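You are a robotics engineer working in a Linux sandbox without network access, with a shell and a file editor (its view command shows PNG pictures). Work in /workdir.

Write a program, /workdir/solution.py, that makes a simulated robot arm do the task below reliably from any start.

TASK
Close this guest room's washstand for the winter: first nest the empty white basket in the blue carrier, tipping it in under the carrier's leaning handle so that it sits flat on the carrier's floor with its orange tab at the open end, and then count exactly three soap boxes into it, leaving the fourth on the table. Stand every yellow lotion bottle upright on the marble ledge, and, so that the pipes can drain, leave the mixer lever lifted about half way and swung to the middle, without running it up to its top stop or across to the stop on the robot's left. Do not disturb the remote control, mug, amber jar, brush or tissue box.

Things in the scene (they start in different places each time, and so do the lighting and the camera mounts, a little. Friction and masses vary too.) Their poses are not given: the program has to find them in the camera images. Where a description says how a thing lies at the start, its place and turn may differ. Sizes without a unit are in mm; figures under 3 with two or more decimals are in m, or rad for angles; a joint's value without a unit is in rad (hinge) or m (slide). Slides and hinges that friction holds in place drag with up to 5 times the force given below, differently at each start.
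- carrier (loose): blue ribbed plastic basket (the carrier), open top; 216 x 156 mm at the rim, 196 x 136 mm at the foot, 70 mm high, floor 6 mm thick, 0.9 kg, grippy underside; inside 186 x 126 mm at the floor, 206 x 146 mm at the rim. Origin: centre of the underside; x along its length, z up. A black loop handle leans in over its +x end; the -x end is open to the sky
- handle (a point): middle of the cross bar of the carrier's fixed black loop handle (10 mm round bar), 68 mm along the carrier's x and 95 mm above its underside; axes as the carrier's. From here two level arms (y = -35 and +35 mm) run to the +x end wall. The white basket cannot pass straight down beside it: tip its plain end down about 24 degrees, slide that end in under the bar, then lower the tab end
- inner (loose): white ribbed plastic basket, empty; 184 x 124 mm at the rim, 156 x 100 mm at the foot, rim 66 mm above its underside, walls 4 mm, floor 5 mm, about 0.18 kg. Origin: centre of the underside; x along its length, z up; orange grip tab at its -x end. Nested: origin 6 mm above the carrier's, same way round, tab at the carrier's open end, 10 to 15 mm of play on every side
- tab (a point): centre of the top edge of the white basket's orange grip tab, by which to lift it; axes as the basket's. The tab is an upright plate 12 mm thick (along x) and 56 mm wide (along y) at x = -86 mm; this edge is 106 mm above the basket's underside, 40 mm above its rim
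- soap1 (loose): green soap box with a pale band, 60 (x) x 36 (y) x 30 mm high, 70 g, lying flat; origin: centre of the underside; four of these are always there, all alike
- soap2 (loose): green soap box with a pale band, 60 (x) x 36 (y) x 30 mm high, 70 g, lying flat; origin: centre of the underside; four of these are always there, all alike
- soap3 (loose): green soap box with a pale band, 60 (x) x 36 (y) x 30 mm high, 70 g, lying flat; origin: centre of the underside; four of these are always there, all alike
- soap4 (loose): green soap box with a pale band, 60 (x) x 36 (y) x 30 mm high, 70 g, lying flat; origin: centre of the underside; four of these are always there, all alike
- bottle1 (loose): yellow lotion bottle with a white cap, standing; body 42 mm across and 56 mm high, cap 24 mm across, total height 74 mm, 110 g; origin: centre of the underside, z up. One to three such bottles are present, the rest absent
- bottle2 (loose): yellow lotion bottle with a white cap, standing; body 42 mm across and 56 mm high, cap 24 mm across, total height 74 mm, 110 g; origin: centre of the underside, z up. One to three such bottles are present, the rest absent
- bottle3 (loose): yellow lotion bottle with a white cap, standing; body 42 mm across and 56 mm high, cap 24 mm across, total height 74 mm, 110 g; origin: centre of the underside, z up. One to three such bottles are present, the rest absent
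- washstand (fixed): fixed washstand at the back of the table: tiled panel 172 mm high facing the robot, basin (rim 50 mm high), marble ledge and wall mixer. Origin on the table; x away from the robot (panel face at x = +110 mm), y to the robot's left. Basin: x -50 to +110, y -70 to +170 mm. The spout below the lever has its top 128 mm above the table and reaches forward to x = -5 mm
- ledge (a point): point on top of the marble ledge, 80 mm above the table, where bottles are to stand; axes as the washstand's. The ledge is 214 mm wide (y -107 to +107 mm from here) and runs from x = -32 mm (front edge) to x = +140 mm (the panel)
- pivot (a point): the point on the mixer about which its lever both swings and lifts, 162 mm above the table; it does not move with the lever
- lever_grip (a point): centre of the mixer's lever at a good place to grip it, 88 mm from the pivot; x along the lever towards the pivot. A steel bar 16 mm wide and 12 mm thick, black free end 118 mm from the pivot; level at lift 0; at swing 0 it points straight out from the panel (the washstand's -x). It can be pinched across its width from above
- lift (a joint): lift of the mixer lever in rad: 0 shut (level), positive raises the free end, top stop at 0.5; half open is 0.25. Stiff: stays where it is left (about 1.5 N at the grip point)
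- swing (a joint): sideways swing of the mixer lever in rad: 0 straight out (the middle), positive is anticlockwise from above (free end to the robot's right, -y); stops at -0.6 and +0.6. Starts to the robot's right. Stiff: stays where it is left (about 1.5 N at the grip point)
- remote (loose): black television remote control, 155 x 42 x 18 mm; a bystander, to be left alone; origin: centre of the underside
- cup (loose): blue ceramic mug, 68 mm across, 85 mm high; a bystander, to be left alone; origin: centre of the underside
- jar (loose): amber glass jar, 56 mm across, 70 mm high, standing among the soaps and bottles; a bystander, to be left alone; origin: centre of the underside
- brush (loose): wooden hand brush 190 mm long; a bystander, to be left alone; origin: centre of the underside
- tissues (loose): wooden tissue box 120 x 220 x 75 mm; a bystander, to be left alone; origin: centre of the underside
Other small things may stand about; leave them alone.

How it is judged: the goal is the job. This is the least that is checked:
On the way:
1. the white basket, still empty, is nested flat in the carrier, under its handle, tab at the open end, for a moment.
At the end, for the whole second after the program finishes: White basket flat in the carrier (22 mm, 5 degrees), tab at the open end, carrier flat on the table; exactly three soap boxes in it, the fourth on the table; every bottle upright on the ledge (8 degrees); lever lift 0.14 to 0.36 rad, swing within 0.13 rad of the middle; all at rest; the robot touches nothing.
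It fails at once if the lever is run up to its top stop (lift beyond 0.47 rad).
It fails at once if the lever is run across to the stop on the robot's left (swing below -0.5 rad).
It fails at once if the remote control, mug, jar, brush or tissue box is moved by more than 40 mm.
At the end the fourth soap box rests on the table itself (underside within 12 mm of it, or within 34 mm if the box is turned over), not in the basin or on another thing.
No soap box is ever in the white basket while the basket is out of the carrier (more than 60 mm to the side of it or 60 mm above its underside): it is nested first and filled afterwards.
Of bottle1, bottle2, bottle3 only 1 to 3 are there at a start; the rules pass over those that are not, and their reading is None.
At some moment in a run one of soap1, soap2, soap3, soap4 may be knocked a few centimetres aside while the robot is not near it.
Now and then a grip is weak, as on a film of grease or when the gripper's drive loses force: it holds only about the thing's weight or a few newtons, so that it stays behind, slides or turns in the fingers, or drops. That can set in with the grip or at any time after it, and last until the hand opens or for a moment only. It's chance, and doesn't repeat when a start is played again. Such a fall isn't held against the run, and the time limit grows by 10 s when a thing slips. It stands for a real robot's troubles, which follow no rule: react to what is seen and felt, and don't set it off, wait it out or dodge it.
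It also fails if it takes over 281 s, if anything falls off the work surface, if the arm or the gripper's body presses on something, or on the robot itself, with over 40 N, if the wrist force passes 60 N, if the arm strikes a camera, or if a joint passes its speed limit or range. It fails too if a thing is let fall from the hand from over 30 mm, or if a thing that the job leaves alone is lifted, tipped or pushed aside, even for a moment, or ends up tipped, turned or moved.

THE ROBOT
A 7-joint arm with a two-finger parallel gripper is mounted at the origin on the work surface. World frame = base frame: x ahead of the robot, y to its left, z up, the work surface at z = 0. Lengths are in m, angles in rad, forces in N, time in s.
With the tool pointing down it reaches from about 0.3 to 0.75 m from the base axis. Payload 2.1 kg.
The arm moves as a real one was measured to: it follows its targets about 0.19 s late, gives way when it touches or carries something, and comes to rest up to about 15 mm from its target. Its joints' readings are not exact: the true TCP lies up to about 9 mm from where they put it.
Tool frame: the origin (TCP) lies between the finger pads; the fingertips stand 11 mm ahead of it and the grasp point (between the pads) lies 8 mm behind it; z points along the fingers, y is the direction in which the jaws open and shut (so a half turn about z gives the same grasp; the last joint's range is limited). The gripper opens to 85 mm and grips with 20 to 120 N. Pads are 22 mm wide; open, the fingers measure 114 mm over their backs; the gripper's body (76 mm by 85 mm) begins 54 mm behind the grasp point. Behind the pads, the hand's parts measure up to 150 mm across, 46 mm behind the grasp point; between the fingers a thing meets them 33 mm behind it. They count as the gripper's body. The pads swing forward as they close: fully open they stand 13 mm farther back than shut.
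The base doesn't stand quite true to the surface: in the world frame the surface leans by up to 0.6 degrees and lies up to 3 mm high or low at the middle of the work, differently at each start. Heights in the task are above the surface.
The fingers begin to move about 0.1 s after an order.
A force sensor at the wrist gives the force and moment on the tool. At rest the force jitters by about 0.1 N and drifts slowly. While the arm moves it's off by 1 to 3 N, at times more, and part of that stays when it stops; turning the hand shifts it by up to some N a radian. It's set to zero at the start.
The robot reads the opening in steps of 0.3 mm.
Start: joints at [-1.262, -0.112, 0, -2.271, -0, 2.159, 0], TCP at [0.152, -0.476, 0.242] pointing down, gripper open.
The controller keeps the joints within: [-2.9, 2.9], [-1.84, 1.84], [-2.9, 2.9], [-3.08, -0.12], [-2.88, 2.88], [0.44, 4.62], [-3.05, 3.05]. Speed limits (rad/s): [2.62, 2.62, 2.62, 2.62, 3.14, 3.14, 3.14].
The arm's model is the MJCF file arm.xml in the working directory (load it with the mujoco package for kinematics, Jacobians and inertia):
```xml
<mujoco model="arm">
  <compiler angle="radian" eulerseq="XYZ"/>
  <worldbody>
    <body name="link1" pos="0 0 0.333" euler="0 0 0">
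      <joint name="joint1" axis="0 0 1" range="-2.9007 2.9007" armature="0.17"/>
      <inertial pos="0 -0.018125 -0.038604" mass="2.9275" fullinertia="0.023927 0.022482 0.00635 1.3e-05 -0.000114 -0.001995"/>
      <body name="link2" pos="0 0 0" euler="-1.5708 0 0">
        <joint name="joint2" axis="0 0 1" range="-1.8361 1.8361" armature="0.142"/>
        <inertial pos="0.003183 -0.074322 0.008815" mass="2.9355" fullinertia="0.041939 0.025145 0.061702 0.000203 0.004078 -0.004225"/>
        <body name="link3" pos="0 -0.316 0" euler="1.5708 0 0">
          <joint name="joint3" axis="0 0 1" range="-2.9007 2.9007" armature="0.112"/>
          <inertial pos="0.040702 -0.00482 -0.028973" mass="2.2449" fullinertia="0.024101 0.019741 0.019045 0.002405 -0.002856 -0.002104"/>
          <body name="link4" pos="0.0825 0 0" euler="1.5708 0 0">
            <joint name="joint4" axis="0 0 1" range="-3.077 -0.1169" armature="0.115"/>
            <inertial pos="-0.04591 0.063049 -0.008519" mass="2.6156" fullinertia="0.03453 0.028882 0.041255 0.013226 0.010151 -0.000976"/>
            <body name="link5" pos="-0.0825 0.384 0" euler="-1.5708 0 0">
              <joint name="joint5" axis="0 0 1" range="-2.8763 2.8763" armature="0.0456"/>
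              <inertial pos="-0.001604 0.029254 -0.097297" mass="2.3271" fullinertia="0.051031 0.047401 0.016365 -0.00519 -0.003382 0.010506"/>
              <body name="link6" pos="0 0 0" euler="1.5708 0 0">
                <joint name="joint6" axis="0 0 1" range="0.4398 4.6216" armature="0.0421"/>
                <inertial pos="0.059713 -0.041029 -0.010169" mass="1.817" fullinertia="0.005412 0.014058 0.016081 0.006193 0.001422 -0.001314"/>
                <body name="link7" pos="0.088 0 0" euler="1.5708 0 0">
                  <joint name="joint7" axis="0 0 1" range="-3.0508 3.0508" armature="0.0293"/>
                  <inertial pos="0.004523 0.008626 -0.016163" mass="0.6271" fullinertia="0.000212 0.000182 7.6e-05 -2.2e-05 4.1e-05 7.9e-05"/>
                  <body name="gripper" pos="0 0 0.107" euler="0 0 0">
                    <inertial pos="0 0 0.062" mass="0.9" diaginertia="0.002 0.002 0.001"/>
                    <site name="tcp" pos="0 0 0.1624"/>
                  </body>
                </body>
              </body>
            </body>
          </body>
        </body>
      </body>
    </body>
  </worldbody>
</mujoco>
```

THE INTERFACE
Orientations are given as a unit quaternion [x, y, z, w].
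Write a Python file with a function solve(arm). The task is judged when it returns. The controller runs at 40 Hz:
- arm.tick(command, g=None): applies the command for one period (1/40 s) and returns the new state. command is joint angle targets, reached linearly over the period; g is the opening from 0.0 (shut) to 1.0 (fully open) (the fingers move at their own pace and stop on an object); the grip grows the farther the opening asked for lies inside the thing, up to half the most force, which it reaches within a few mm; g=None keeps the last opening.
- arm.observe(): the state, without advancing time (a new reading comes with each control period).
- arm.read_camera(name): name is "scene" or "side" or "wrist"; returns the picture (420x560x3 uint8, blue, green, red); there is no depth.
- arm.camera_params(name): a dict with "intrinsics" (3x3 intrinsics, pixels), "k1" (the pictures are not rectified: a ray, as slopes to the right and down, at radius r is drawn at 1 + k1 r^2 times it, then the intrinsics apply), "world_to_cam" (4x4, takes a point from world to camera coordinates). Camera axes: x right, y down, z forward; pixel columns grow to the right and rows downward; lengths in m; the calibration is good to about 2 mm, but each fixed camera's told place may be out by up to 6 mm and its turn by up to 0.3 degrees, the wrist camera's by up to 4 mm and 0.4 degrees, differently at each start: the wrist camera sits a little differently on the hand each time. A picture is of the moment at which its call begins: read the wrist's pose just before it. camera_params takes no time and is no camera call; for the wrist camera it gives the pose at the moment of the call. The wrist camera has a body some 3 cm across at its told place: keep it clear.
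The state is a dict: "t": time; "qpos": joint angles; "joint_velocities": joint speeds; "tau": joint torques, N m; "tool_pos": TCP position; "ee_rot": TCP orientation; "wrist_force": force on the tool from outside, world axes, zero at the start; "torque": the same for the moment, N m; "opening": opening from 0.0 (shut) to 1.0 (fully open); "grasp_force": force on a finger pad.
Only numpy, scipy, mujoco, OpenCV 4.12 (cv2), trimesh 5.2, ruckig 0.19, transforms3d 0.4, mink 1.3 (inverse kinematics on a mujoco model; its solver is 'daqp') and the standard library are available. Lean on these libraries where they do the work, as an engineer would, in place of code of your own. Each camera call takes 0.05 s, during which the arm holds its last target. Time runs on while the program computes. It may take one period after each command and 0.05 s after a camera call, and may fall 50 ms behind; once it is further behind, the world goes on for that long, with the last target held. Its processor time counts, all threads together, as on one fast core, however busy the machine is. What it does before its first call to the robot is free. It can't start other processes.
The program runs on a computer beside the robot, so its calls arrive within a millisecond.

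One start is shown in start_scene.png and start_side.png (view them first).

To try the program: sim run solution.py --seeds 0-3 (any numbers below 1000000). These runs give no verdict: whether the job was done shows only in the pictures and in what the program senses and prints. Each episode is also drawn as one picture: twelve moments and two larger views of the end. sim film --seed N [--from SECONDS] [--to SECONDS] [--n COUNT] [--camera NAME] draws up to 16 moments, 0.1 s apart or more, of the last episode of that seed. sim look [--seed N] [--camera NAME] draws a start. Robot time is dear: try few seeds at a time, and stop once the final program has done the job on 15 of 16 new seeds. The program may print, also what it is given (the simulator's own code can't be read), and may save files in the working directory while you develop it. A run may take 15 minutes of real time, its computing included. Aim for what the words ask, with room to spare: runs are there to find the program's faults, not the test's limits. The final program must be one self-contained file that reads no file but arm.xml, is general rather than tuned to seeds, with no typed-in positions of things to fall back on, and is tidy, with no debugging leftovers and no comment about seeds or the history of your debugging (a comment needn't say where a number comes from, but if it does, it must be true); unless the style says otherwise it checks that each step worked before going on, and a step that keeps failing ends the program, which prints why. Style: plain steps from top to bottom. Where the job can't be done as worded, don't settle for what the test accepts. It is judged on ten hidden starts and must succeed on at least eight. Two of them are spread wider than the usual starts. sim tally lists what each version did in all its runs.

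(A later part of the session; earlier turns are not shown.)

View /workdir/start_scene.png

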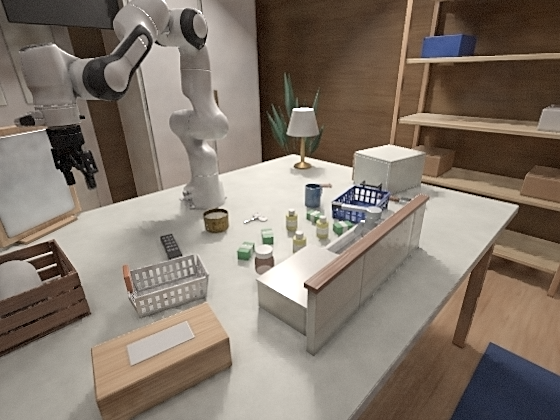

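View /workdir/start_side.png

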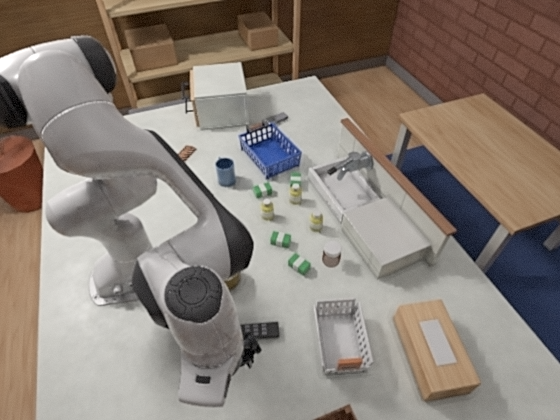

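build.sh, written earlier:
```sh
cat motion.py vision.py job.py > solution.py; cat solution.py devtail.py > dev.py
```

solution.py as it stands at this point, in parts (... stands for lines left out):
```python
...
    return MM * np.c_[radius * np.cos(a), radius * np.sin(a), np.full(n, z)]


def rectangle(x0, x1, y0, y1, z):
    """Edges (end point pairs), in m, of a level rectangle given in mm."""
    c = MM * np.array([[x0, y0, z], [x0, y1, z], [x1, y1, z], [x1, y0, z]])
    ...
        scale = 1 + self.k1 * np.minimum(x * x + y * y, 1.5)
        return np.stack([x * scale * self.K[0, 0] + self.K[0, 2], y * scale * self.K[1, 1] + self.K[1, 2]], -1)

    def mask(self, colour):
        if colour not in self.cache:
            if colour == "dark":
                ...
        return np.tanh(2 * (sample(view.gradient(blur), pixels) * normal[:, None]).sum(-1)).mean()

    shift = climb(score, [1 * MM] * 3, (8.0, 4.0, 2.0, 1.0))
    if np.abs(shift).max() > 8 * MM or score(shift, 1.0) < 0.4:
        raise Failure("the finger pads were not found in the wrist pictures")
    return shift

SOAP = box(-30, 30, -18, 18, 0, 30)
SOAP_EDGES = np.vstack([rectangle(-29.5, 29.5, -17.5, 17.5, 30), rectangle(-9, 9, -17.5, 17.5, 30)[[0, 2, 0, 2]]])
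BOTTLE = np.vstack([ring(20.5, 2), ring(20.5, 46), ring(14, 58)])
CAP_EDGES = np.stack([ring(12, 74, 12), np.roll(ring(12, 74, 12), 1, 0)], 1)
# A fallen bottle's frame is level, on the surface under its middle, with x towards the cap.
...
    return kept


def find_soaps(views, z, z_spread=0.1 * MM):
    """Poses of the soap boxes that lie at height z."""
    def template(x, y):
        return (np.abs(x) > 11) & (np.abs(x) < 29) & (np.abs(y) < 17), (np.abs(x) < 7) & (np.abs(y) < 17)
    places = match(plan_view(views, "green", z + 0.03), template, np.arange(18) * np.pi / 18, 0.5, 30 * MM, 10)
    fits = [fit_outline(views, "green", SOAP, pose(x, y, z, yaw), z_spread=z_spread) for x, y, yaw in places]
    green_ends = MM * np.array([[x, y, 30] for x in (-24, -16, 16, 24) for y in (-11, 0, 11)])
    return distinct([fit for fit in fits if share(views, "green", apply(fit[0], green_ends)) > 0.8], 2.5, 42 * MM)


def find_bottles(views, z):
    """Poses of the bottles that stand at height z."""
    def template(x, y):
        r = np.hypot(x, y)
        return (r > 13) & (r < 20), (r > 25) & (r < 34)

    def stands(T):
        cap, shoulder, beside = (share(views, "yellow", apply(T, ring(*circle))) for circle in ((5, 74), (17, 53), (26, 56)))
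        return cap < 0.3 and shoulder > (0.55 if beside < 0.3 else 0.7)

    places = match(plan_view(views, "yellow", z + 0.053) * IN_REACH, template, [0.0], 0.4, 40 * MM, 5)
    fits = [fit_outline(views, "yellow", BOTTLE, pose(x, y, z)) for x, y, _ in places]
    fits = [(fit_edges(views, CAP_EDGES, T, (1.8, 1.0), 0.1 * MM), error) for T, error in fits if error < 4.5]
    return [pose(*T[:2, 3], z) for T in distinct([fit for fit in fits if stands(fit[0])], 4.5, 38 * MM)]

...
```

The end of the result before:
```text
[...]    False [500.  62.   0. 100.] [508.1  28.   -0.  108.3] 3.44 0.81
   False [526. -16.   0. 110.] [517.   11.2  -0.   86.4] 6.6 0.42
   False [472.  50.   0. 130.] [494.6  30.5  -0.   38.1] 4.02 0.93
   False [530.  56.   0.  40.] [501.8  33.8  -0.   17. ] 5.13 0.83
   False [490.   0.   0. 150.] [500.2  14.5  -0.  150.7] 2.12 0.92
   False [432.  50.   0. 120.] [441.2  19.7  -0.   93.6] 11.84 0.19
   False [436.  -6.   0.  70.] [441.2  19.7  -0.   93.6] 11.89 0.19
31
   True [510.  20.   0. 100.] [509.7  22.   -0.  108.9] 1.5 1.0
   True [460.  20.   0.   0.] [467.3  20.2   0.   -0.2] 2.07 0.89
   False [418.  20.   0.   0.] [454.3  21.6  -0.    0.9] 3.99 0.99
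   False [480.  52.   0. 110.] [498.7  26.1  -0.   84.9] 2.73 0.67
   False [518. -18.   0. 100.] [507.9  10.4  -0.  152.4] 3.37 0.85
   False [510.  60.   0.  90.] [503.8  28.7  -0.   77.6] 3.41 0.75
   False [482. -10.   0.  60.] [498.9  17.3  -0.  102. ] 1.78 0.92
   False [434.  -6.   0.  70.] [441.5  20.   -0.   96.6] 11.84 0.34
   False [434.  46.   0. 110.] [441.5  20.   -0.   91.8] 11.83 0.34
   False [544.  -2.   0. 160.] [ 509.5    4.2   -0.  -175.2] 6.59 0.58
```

```bash
cd /workdir && cat > probe_tail.py <<'E'

def _solve(arm):
    robot = Robot(arm)
    views = survey(robot, TABLE_SURVEY) + survey(robot, STAND_SURVEY)
    robot.camera_shift = calibrate_camera(views)
    _V[-1] = (*_V[-1][:6], robot.camera_shift)
    print(robot.camera_shift*1e3)
E
cat dev.py probe_tail.py > t3.py; sim run t3.py --seeds 100-115 | grep -E "^seed.*ran|data/|\[|rror|Fail" | paste - - - 
```

```bash
cd /workdir && python - <<'E'
import pickle,glob,numpy as np
np.set_printoptions(precision=1,suppress=True)
for p in sorted(glob.glob('data/r*.pk')):
    V,L=pickle.load(open(p,'rb'))
    if len(V)>6: print(p,len(V),V[-1][6]*1e3, V[0][5][:3,3]*1e3)
E
```

```text
seed 100: ran (14.45 s)	    data/r7529.pk	    [-2.638  0.54  -3.367]
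seed 101: ran (14.4 s)	    data/r7523.pk	    [-1.914  0.001 -4.21 ]
seed 102: ran (14.47 s)	    data/r7527.pk	    [1.455 0.756 0.342]
seed 103: ran (14.42 s)	    data/r7528.pk	    [-1.882 -1.592 -2.843]
seed 104: ran (14.4 s)	    data/r8636.pk	    [-2.093  1.251 -3.863]
seed 105: ran (14.42 s)	    data/r8639.pk	    [ 0.87 -3.4  -3.95]
seed 106: ran (14.45 s)	    data/r8642.pk	    [ 0.134 -0.32  -4.129]
seed 107: ran (14.3 s)	    data/r8645.pk	    [-0.594 -0.665 -1.145]
seed 108: ran (14.42 s)	    data/r9684.pk	    [-2.935  0.614 -0.734]
seed 109: ran (14.45 s)	    data/r9687.pk	    [ 0.863 -3.273 -3.59 ]
seed 110: ran (14.47 s)	    data/r9692.pk	    [-2.237  0.135 -5.272]
seed 111: ran (14.45 s)	    data/r9695.pk	    [-2.034 -0.343 -2.558]
seed 112: ran (14.42 s)	    data/r10691.pk	    [ 0.701 -2.147 -4.165]
seed 113: ran (14.4 s)	    data/r10694.pk	    [ 3.335 -0.093 -3.267]
seed 114: ran (14.45 s)	    data/r10740.pk	    [-1.21   0.097 -1.302]
seed 115: ran (14.42 s)	    data/r10743.pk	    [1.435 0.335 1.117]
```

```text
data/r11074.pk 18 [-0.   1.1 -4.3] [ 441.1 -400.2  349.3]
data/r11076.pk 18 [-2.9 -0.4 -2.8] [ 441.1 -400.2  349.3]
data/r11405.pk 27 [-2.2 -1.2 -4.3] [ 471.2 -400.8  319.3]
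data/r13188.pk 29 [-1.8  2.8 -3.6] [ 471.2 -400.8  319.3]
data/r13189.pk 31 [ 0.3 -0.  -5.2] [ 471.2 -400.8  319.3]
data/r13190.pk 29 [-2.9 -0.4 -3. ] [ 471.2 -400.8  319.3]
data/r13192.pk 31 [0.5 0.1 0.3] [ 471.2 -400.8  319.3]
data/r13451.pk 25 [-1.8  2.8 -3.5] [ 441.1 -400.2  349.3]
data/r13452.pk 16 [-2.9 -0.4 -2.8] [ 441.1 -400.2  349.3]
data/r16368.pk 14 [-1.8  2.8 -3.5] [ 441.1 -400.2  349.3]
data/r17906.pk 29 [ 2.7 -0.9 -1.5] [ 471.2 -400.8  319.3]
data/r17995.pk 29 [-0.1 -1.1 -6. ] [ 471.2 -400.8  319.3]
data/r2099.pk 10 [-2.9 -0.4 -2.8] [ 441.1 -400.2  349.3]
data/r2100.pk 18 [ 2.6 -0.9 -1.4] [ 441.1 -400.2  349.3]
data/r2101.pk 10 [-1.8  2.8 -3.5] [ 441.1 -400.2  349.3]
data/r24431.pk 34 [-0.   1.1 -4.3] [ 441.1 -400.2  349.3]
data/r24432.pk 32 [-1.1  1.6 -4.1] [ 441.1 -400.2  349.3]
data/r24433.pk 29 [-0.2 -1.5 -4. ] [ 441.1 -400.2  349.3]
data/r24434.pk 32 [-2.3  2.6 -1.5] [ 441.1 -400.2  349.3]
data/r32536.pk 12 [-2.9 -0.4 -2.8] [ 441.1 -400.2  349.3]
data/r32537.pk 7 [ 2.6 -0.9 -1.4] [ 441.1 -400.2  349.3]
data/r4318.pk 15 [-2.2  0.8 -5.2] [ 441.1 -400.2  349.3]
data/r5033.pk 7 [-2.9 -0.4 -2.8] [ 441.1 -400.2  349.3]
data/r5036.pk 23 [ 2.6 -0.9 -1.4] [ 441.1 -400.2  349.3]
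data/r5037.pk 7 [-0.   1.1 -4.3] [ 441.1 -400.2  349.3]
data/r5239.pk 41 [-2.3 -0.4 -6. ] [ 441.1 -400.2  349.3]
data/r7579.pk 12 [ 2.6 -0.9 -1.4] [ 441.1 -400.2  349.3]
data/r7580.pk 16 [-2.9 -0.4 -2.8] [ 441.1 -400.2  349.3]
data/r7581.pk 27 [-1.8  2.8 -3.5] [ 441.1 -400.2  349.3]
```

```bash
cd /workdir && cp solution.py sol_v3.py && python - <<'E'
v=open('vision.py').read()
a=v.index('def find_soaps'); b=v.index('def find_bottles')
v=v[:a]+'''def find_soaps(views, z, z_spread=0.1 * MM):
    """Poses of the soap boxes that lie at height z."""
    def template(x, y):
        return (np.abs(x) > 11) & (np.abs(x) < 29) & (np.abs(y) < 17), (np.abs(x) < 7) & (np.abs(y) < 17)

    def refined(start):
        seeing = [view for view in views if view.sees(apply(start, SOAP))]
        if not seeing:
            return start, np.inf
        T, error = fit_outline(seeing, "green", SOAP, start, z_spread=z_spread)
        # A neighbour that touches or hides the box spoils its outline; then its top's edges decide.
        if error > 1.1 or len(seeing) == 1:
            tries = [fit_edges(seeing, SOAP_EDGES, S, z_spread=0.1 * MM, search=4.5 * MM) for S in (T, start)]
            T = max(tries, key=lambda T: edge_score(seeing, apply(T, SOAP_EDGES), 1.0))
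        faults = [1 - min(share([view], "green", apply(T, end)) for end in SOAP_ENDS)
                  + share([view], "green", apply(T, SOAP_BAND)) for view in seeing]
        return T, np.percentile(faults, 30) + 0.5 - edge_score(seeing, apply(T, SOAP_EDGES), 1.0)

    places = match(plan_view(views, "green", z + 0.03), template, np.arange(18) * np.pi / 18, 0.45, 30 * MM, 8)
    return distinct([refined(pose(x, y, z, yaw)) for x, y, yaw in places], 0.45, 33 * MM)


'''+v[b:]
v=v.replace('''BOTTLE = np.vstack''','''SOAP_ENDS, SOAP_BAND = [slab(-27, -13, -15, 15, 30), slab(13, 27, -15, 15, 30)], slab(-5, 5, -15, 15, 30)
BOTTLE = np.vstack''',1)
v=v.replace('''    def mask(self, colour):''','''    def sees(self, points):
        """Whether most of the points are in the picture and clear of the fingers."""
        return sample(self.clear, self.project(points)[None]).mean() > 0.7

    def mask(self, colour):''')
v=v.replace('np.abs(shift).max() > 8 * MM','np.abs(shift).max() > 10 * MM')
open('vision.py','w').write(v)
j=open('job.py').read()
a=j.index('def slab'); b=j.index('def along')
sl=j[a:b]; j=j[:a]+j[b:]
open('job.py','w').write(j)
m=open('motion.py').read()
m=m.replace('def rectangle(',sl+'def rectangle(')
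open('motion.py','w').write(m)
E
sh build.sh
cat > d2.py <<'E'
exec(open('off.py').read())
import re
src=open('solution.py').read()
_d=distinct
LAST=[]
def distinct(fits,limit,spacing):
    LAST[:]=fits; return _d(fits,limit,spacing)
S=[7529,7523,7527,7528,8636,8639,8642,8645,9684,9687,9692,9695,10691,10694,10740,10743,4318,5239,24431,24432,24433,24434,11076,13451,2100]
for n in S:
    V,L,t=load(n);V=V[:6]
    t0=time.time();s=find_soaps(V,0,4*MM);dt=time.time()-t0;sc=[round(float(e),2) for _,e in LAST]
    z=np.median([T[2,3] for T in s])
    b=find_bottles(V,z);be=[round(float(e),1) for _,e in LAST]
    try: B,bf=find_basket(V,z)
    except Failure as e: B,bf=None,0
    try: C=find_carrier(V,z)
    except Failure as e: C=None
    st=find_stand(V[-2:]);J=find_jars(V)
    print(n,len(s),sc,f'{dt:.2f}s z={z*1e3:.1f}','bott',len(b),be,'basket',round(bf,2),C is not None,'jars',len(J),'stand',f(st))
    ims=[]
    for v in (V[0],V[1],V[2],V[5]):
        im=cv2.convertScaleAbs(v.image,alpha=1.2)
        for T in s: dr(im,v,apply(T,SOAP_EDGES),(0,0,255))
        for T in b: dr(im,v,apply(T,BOTTLE),(255,0,255),True)
        for T in J: dr(im,v,apply(T,JAR_TOP),(0,255,255),True)
        if B is not None: dr(im,v,apply(B,BASKET_EDGES),(255,0,0))
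        if C is not None: dr(im,v,apply(C,CARRIER_EDGES),(0,255,0)); dr(im,v,apply(C,HANDLE_BAR)[None],(0,255,0))
        dr(im,v,apply(st,STAND_EDGES),(255,255,0))
        ims.append(im[:330])
    cv2.imwrite(f'/tmp/s{n}.png',cv2.putText(np.hstack(ims),str(n),(5,20),0,.7,(0,0,255),2))
for k in range(3):
    cv2.imwrite(f'm{k}.png',np.vstack([cv2.imread(f'/tmp/s{n}.png') for n in S[6*k:6*k+6]]))
E
python d2.py
```

```text
7529 4 [0.07, 0.09, 0.08, 0.22, 0.68, 1.07, 0.84, 0.07] 1.56s z=-2.4 bott 3 [2.9, 2.9, 3.3] basket 0.18 True jars 3 stand [671.1   8.7  -4.4  -2.2]
7523 4 [-0.01, 0.02, 0.06, 0.02, 0.01, 0.66, 0.0, 0.0] 0.99s z=-2.4 bott 2 [1.3, 2.1] basket 0.17 True jars 4 stand [664.1 -93.3  -2.    1.8]
7527 5 [0.06, 0.07, 0.04, 0.32, 0.27, 0.01] 0.93s z=-2.6 bott 1 [1.8] basket 0.21 True jars 4 stand [667.3  -6.2  -5.1  -1.3]
7528 4 [0.07, 0.05, 0.05, 0.08, 0.97, 0.08, 0.03] 0.80s z=-3.3 bott 1 [1.9] basket 0.14 True jars 3 stand [603.7 117.1  -3.2   2.2]
8636 4 [0.07, 0.06, 0.01, 0.05, 0.05, 0.05, 0.0, -0.0] 1.33s z=-2.3 bott 3 [1.2, 2.6, 2.2] basket 0.17 True jars 3 stand [683.4  27.3  -4.4   0.1]
8639 4 [0.06, 0.01, 0.09, 0.03, 1.07, 0.08, 0.08, 0.04] 1.04s z=0.9 bott 2 [3.4, 3.5] basket 0.12 True jars 5 stand [607.3 -54.7  -0.6   2.4]
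8642 4 [0.03, 0.06, 0.04, 0.04, 0.02, 1.23, 0.02, 0.09] 1.19s z=-1.4 bott 1 [3.6] basket 0.16 True jars 5 stand [672.2 -37.7  -1.8  -4.1]
8645 4 [0.03, 0.06, 0.05, 0.03, 0.04, 2.15, 0.02] 0.89s z=-0.2 bott 1 [3.1] basket 0.14 True jars 5 stand [669.   23.2  -2.6  -2.2]
9684 4 [0.05, 0.02, 0.05, 0.03, 0.03, 0.08, 0.07, 0.07] 1.62s z=0.0 bott 2 [3.2, 3.0] basket 0.13 True jars 3 stand [634.4 -66.8   0.3   0.2]
9687 4 [0.02, 0.02, 0.04, 0.03, 0.01, 0.01, -0.01, 0.01] 0.97s z=1.7 bott 3 [1.4, 1.5, 2.2] basket 0.19 True jars 4 stand [679.1  38.6   0.9  -0.3]
9692 4 [0.03, 0.02, 0.03, 0.03, 0.87, 0.02] 0.68s z=-2.0 bott 2 [2.8, 2.9] basket 0.17 True jars 2 stand [629.5 109.9  -0.5  -2.2]
9695 4 [-0.0, 0.03, 0.04, 0.02, -0.01, -0.01, 0.0, -0.01] 0.80s z=2.3 bott 2 [2.9, 2.1] basket 0.18 True jars 3 stand [644.1  -7.7  -0.2   2.1]
10691 4 [-0.04, 0.02, 0.02, 0.03, 1.01, 0.04] 0.70s z=-3.1 bott 2 [1.1, 2.7] basket 0.14 True jars 3 stand [618.   34.6  -2.7   2.9]
10694 4 [0.04, 0.03, 0.03, 0.03, 0.79, 0.02] 0.84s z=1.7 bott 2 [2.5, 2.8] basket 0.14 True jars 4 stand [642.5   8.2  -0.5   1.2]
10740 5 [0.08, 0.05, 0.04, 0.23, 0.38, 0.02, 0.07] 1.14s z=-2.1 bott 2 [1.7, 3.2] basket 0.19 True jars 4 stand [676.6 -55.4  -1.3  -4.3]
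10743 4 [0.03, 0.01, 0.0, -0.0] 0.25s z=-1.9 bott 2 [2.2, 1.9] basket 0.15 True jars 4 stand [648.6 -55.1  -4.4  -2.9]
4318 4 [0.0, 0.0, 0.02, 0.05, -0.01, -0.01, 0.01, 0.32] 1.38s z=0.9 bott 1 [1.9] basket 0.13 True jars 3 stand [670.   25.8  -0.3   1.7]
5239 3 [0.09, 0.11, 0.09, 0.93, 0.09, 0.31, 0.07, 0.07] 0.99s z=0.0 bott 2 [2.8, 2.2] basket 0.16 True jars 3 stand [666.6 -19.8   0.3   1.9]
24431 4 [0.02, 0.02, 0.05, 0.04, 0.03, 0.04, 0.02, 0.0] 1.07s z=-0.1 bott 2 [3.0, 1.9] basket 0.15 True jars 2 stand [657.5  15.2  -0.8  -2. ]
24432 4 [0.08, 0.07, 0.04, 0.06, 0.02, 0.03, 0.09] 1.08s z=-2.1 bott 1 [1.6] basket 0.17 True jars 4 stand [ 667.4 -105.1   -4.5   -2.2]
24433 4 [0.07, 0.09, 0.06, 0.08, 1.13, 0.05, 0.05, 2.1] 0.72s z=-0.8 bott 3 [1.5, 2.0, 1.7] basket 0.17 True jars 2 stand [657.7 -39.9  -4.9  -3.9]
24434 4 [0.02, 0.04, 0.0, 0.04, 0.12, 0.02, 0.26, -0.01] 1.10s z=-0.5 bott 1 [1.9] basket 0.18 True jars 3 stand [648.5  87.3  -2.7  -1.5]
11076 4 [0.01, 0.06, 0.04, 0.0, -0.01, 0.05, 0.06, 0.04] 1.13s z=-2.9 bott 2 [3.2, 2.3] basket 0.14 True jars 6 stand [675.   17.8  -2.5  -3.6]
13451 4 [0.04, 0.04, 0.04, 0.12, 2.21, 0.04, 0.02, 0.82] 0.99s z=-0.4 bott 2 [3.0, 1.9] basket 0.14 True jars 3 stand [650.9 -63.9  -4.7   0.5]
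2100 4 [0.05, 0.06, 0.03, 0.05] 0.27s z=-1.8 bott 2 [3.1, 2.0] basket 0.13 True jars 4 stand [671.4  -9.   -4.   -2.7]
```

View /workdir/m0.png

View /workdir/m1.png

View /workdir/m2.png

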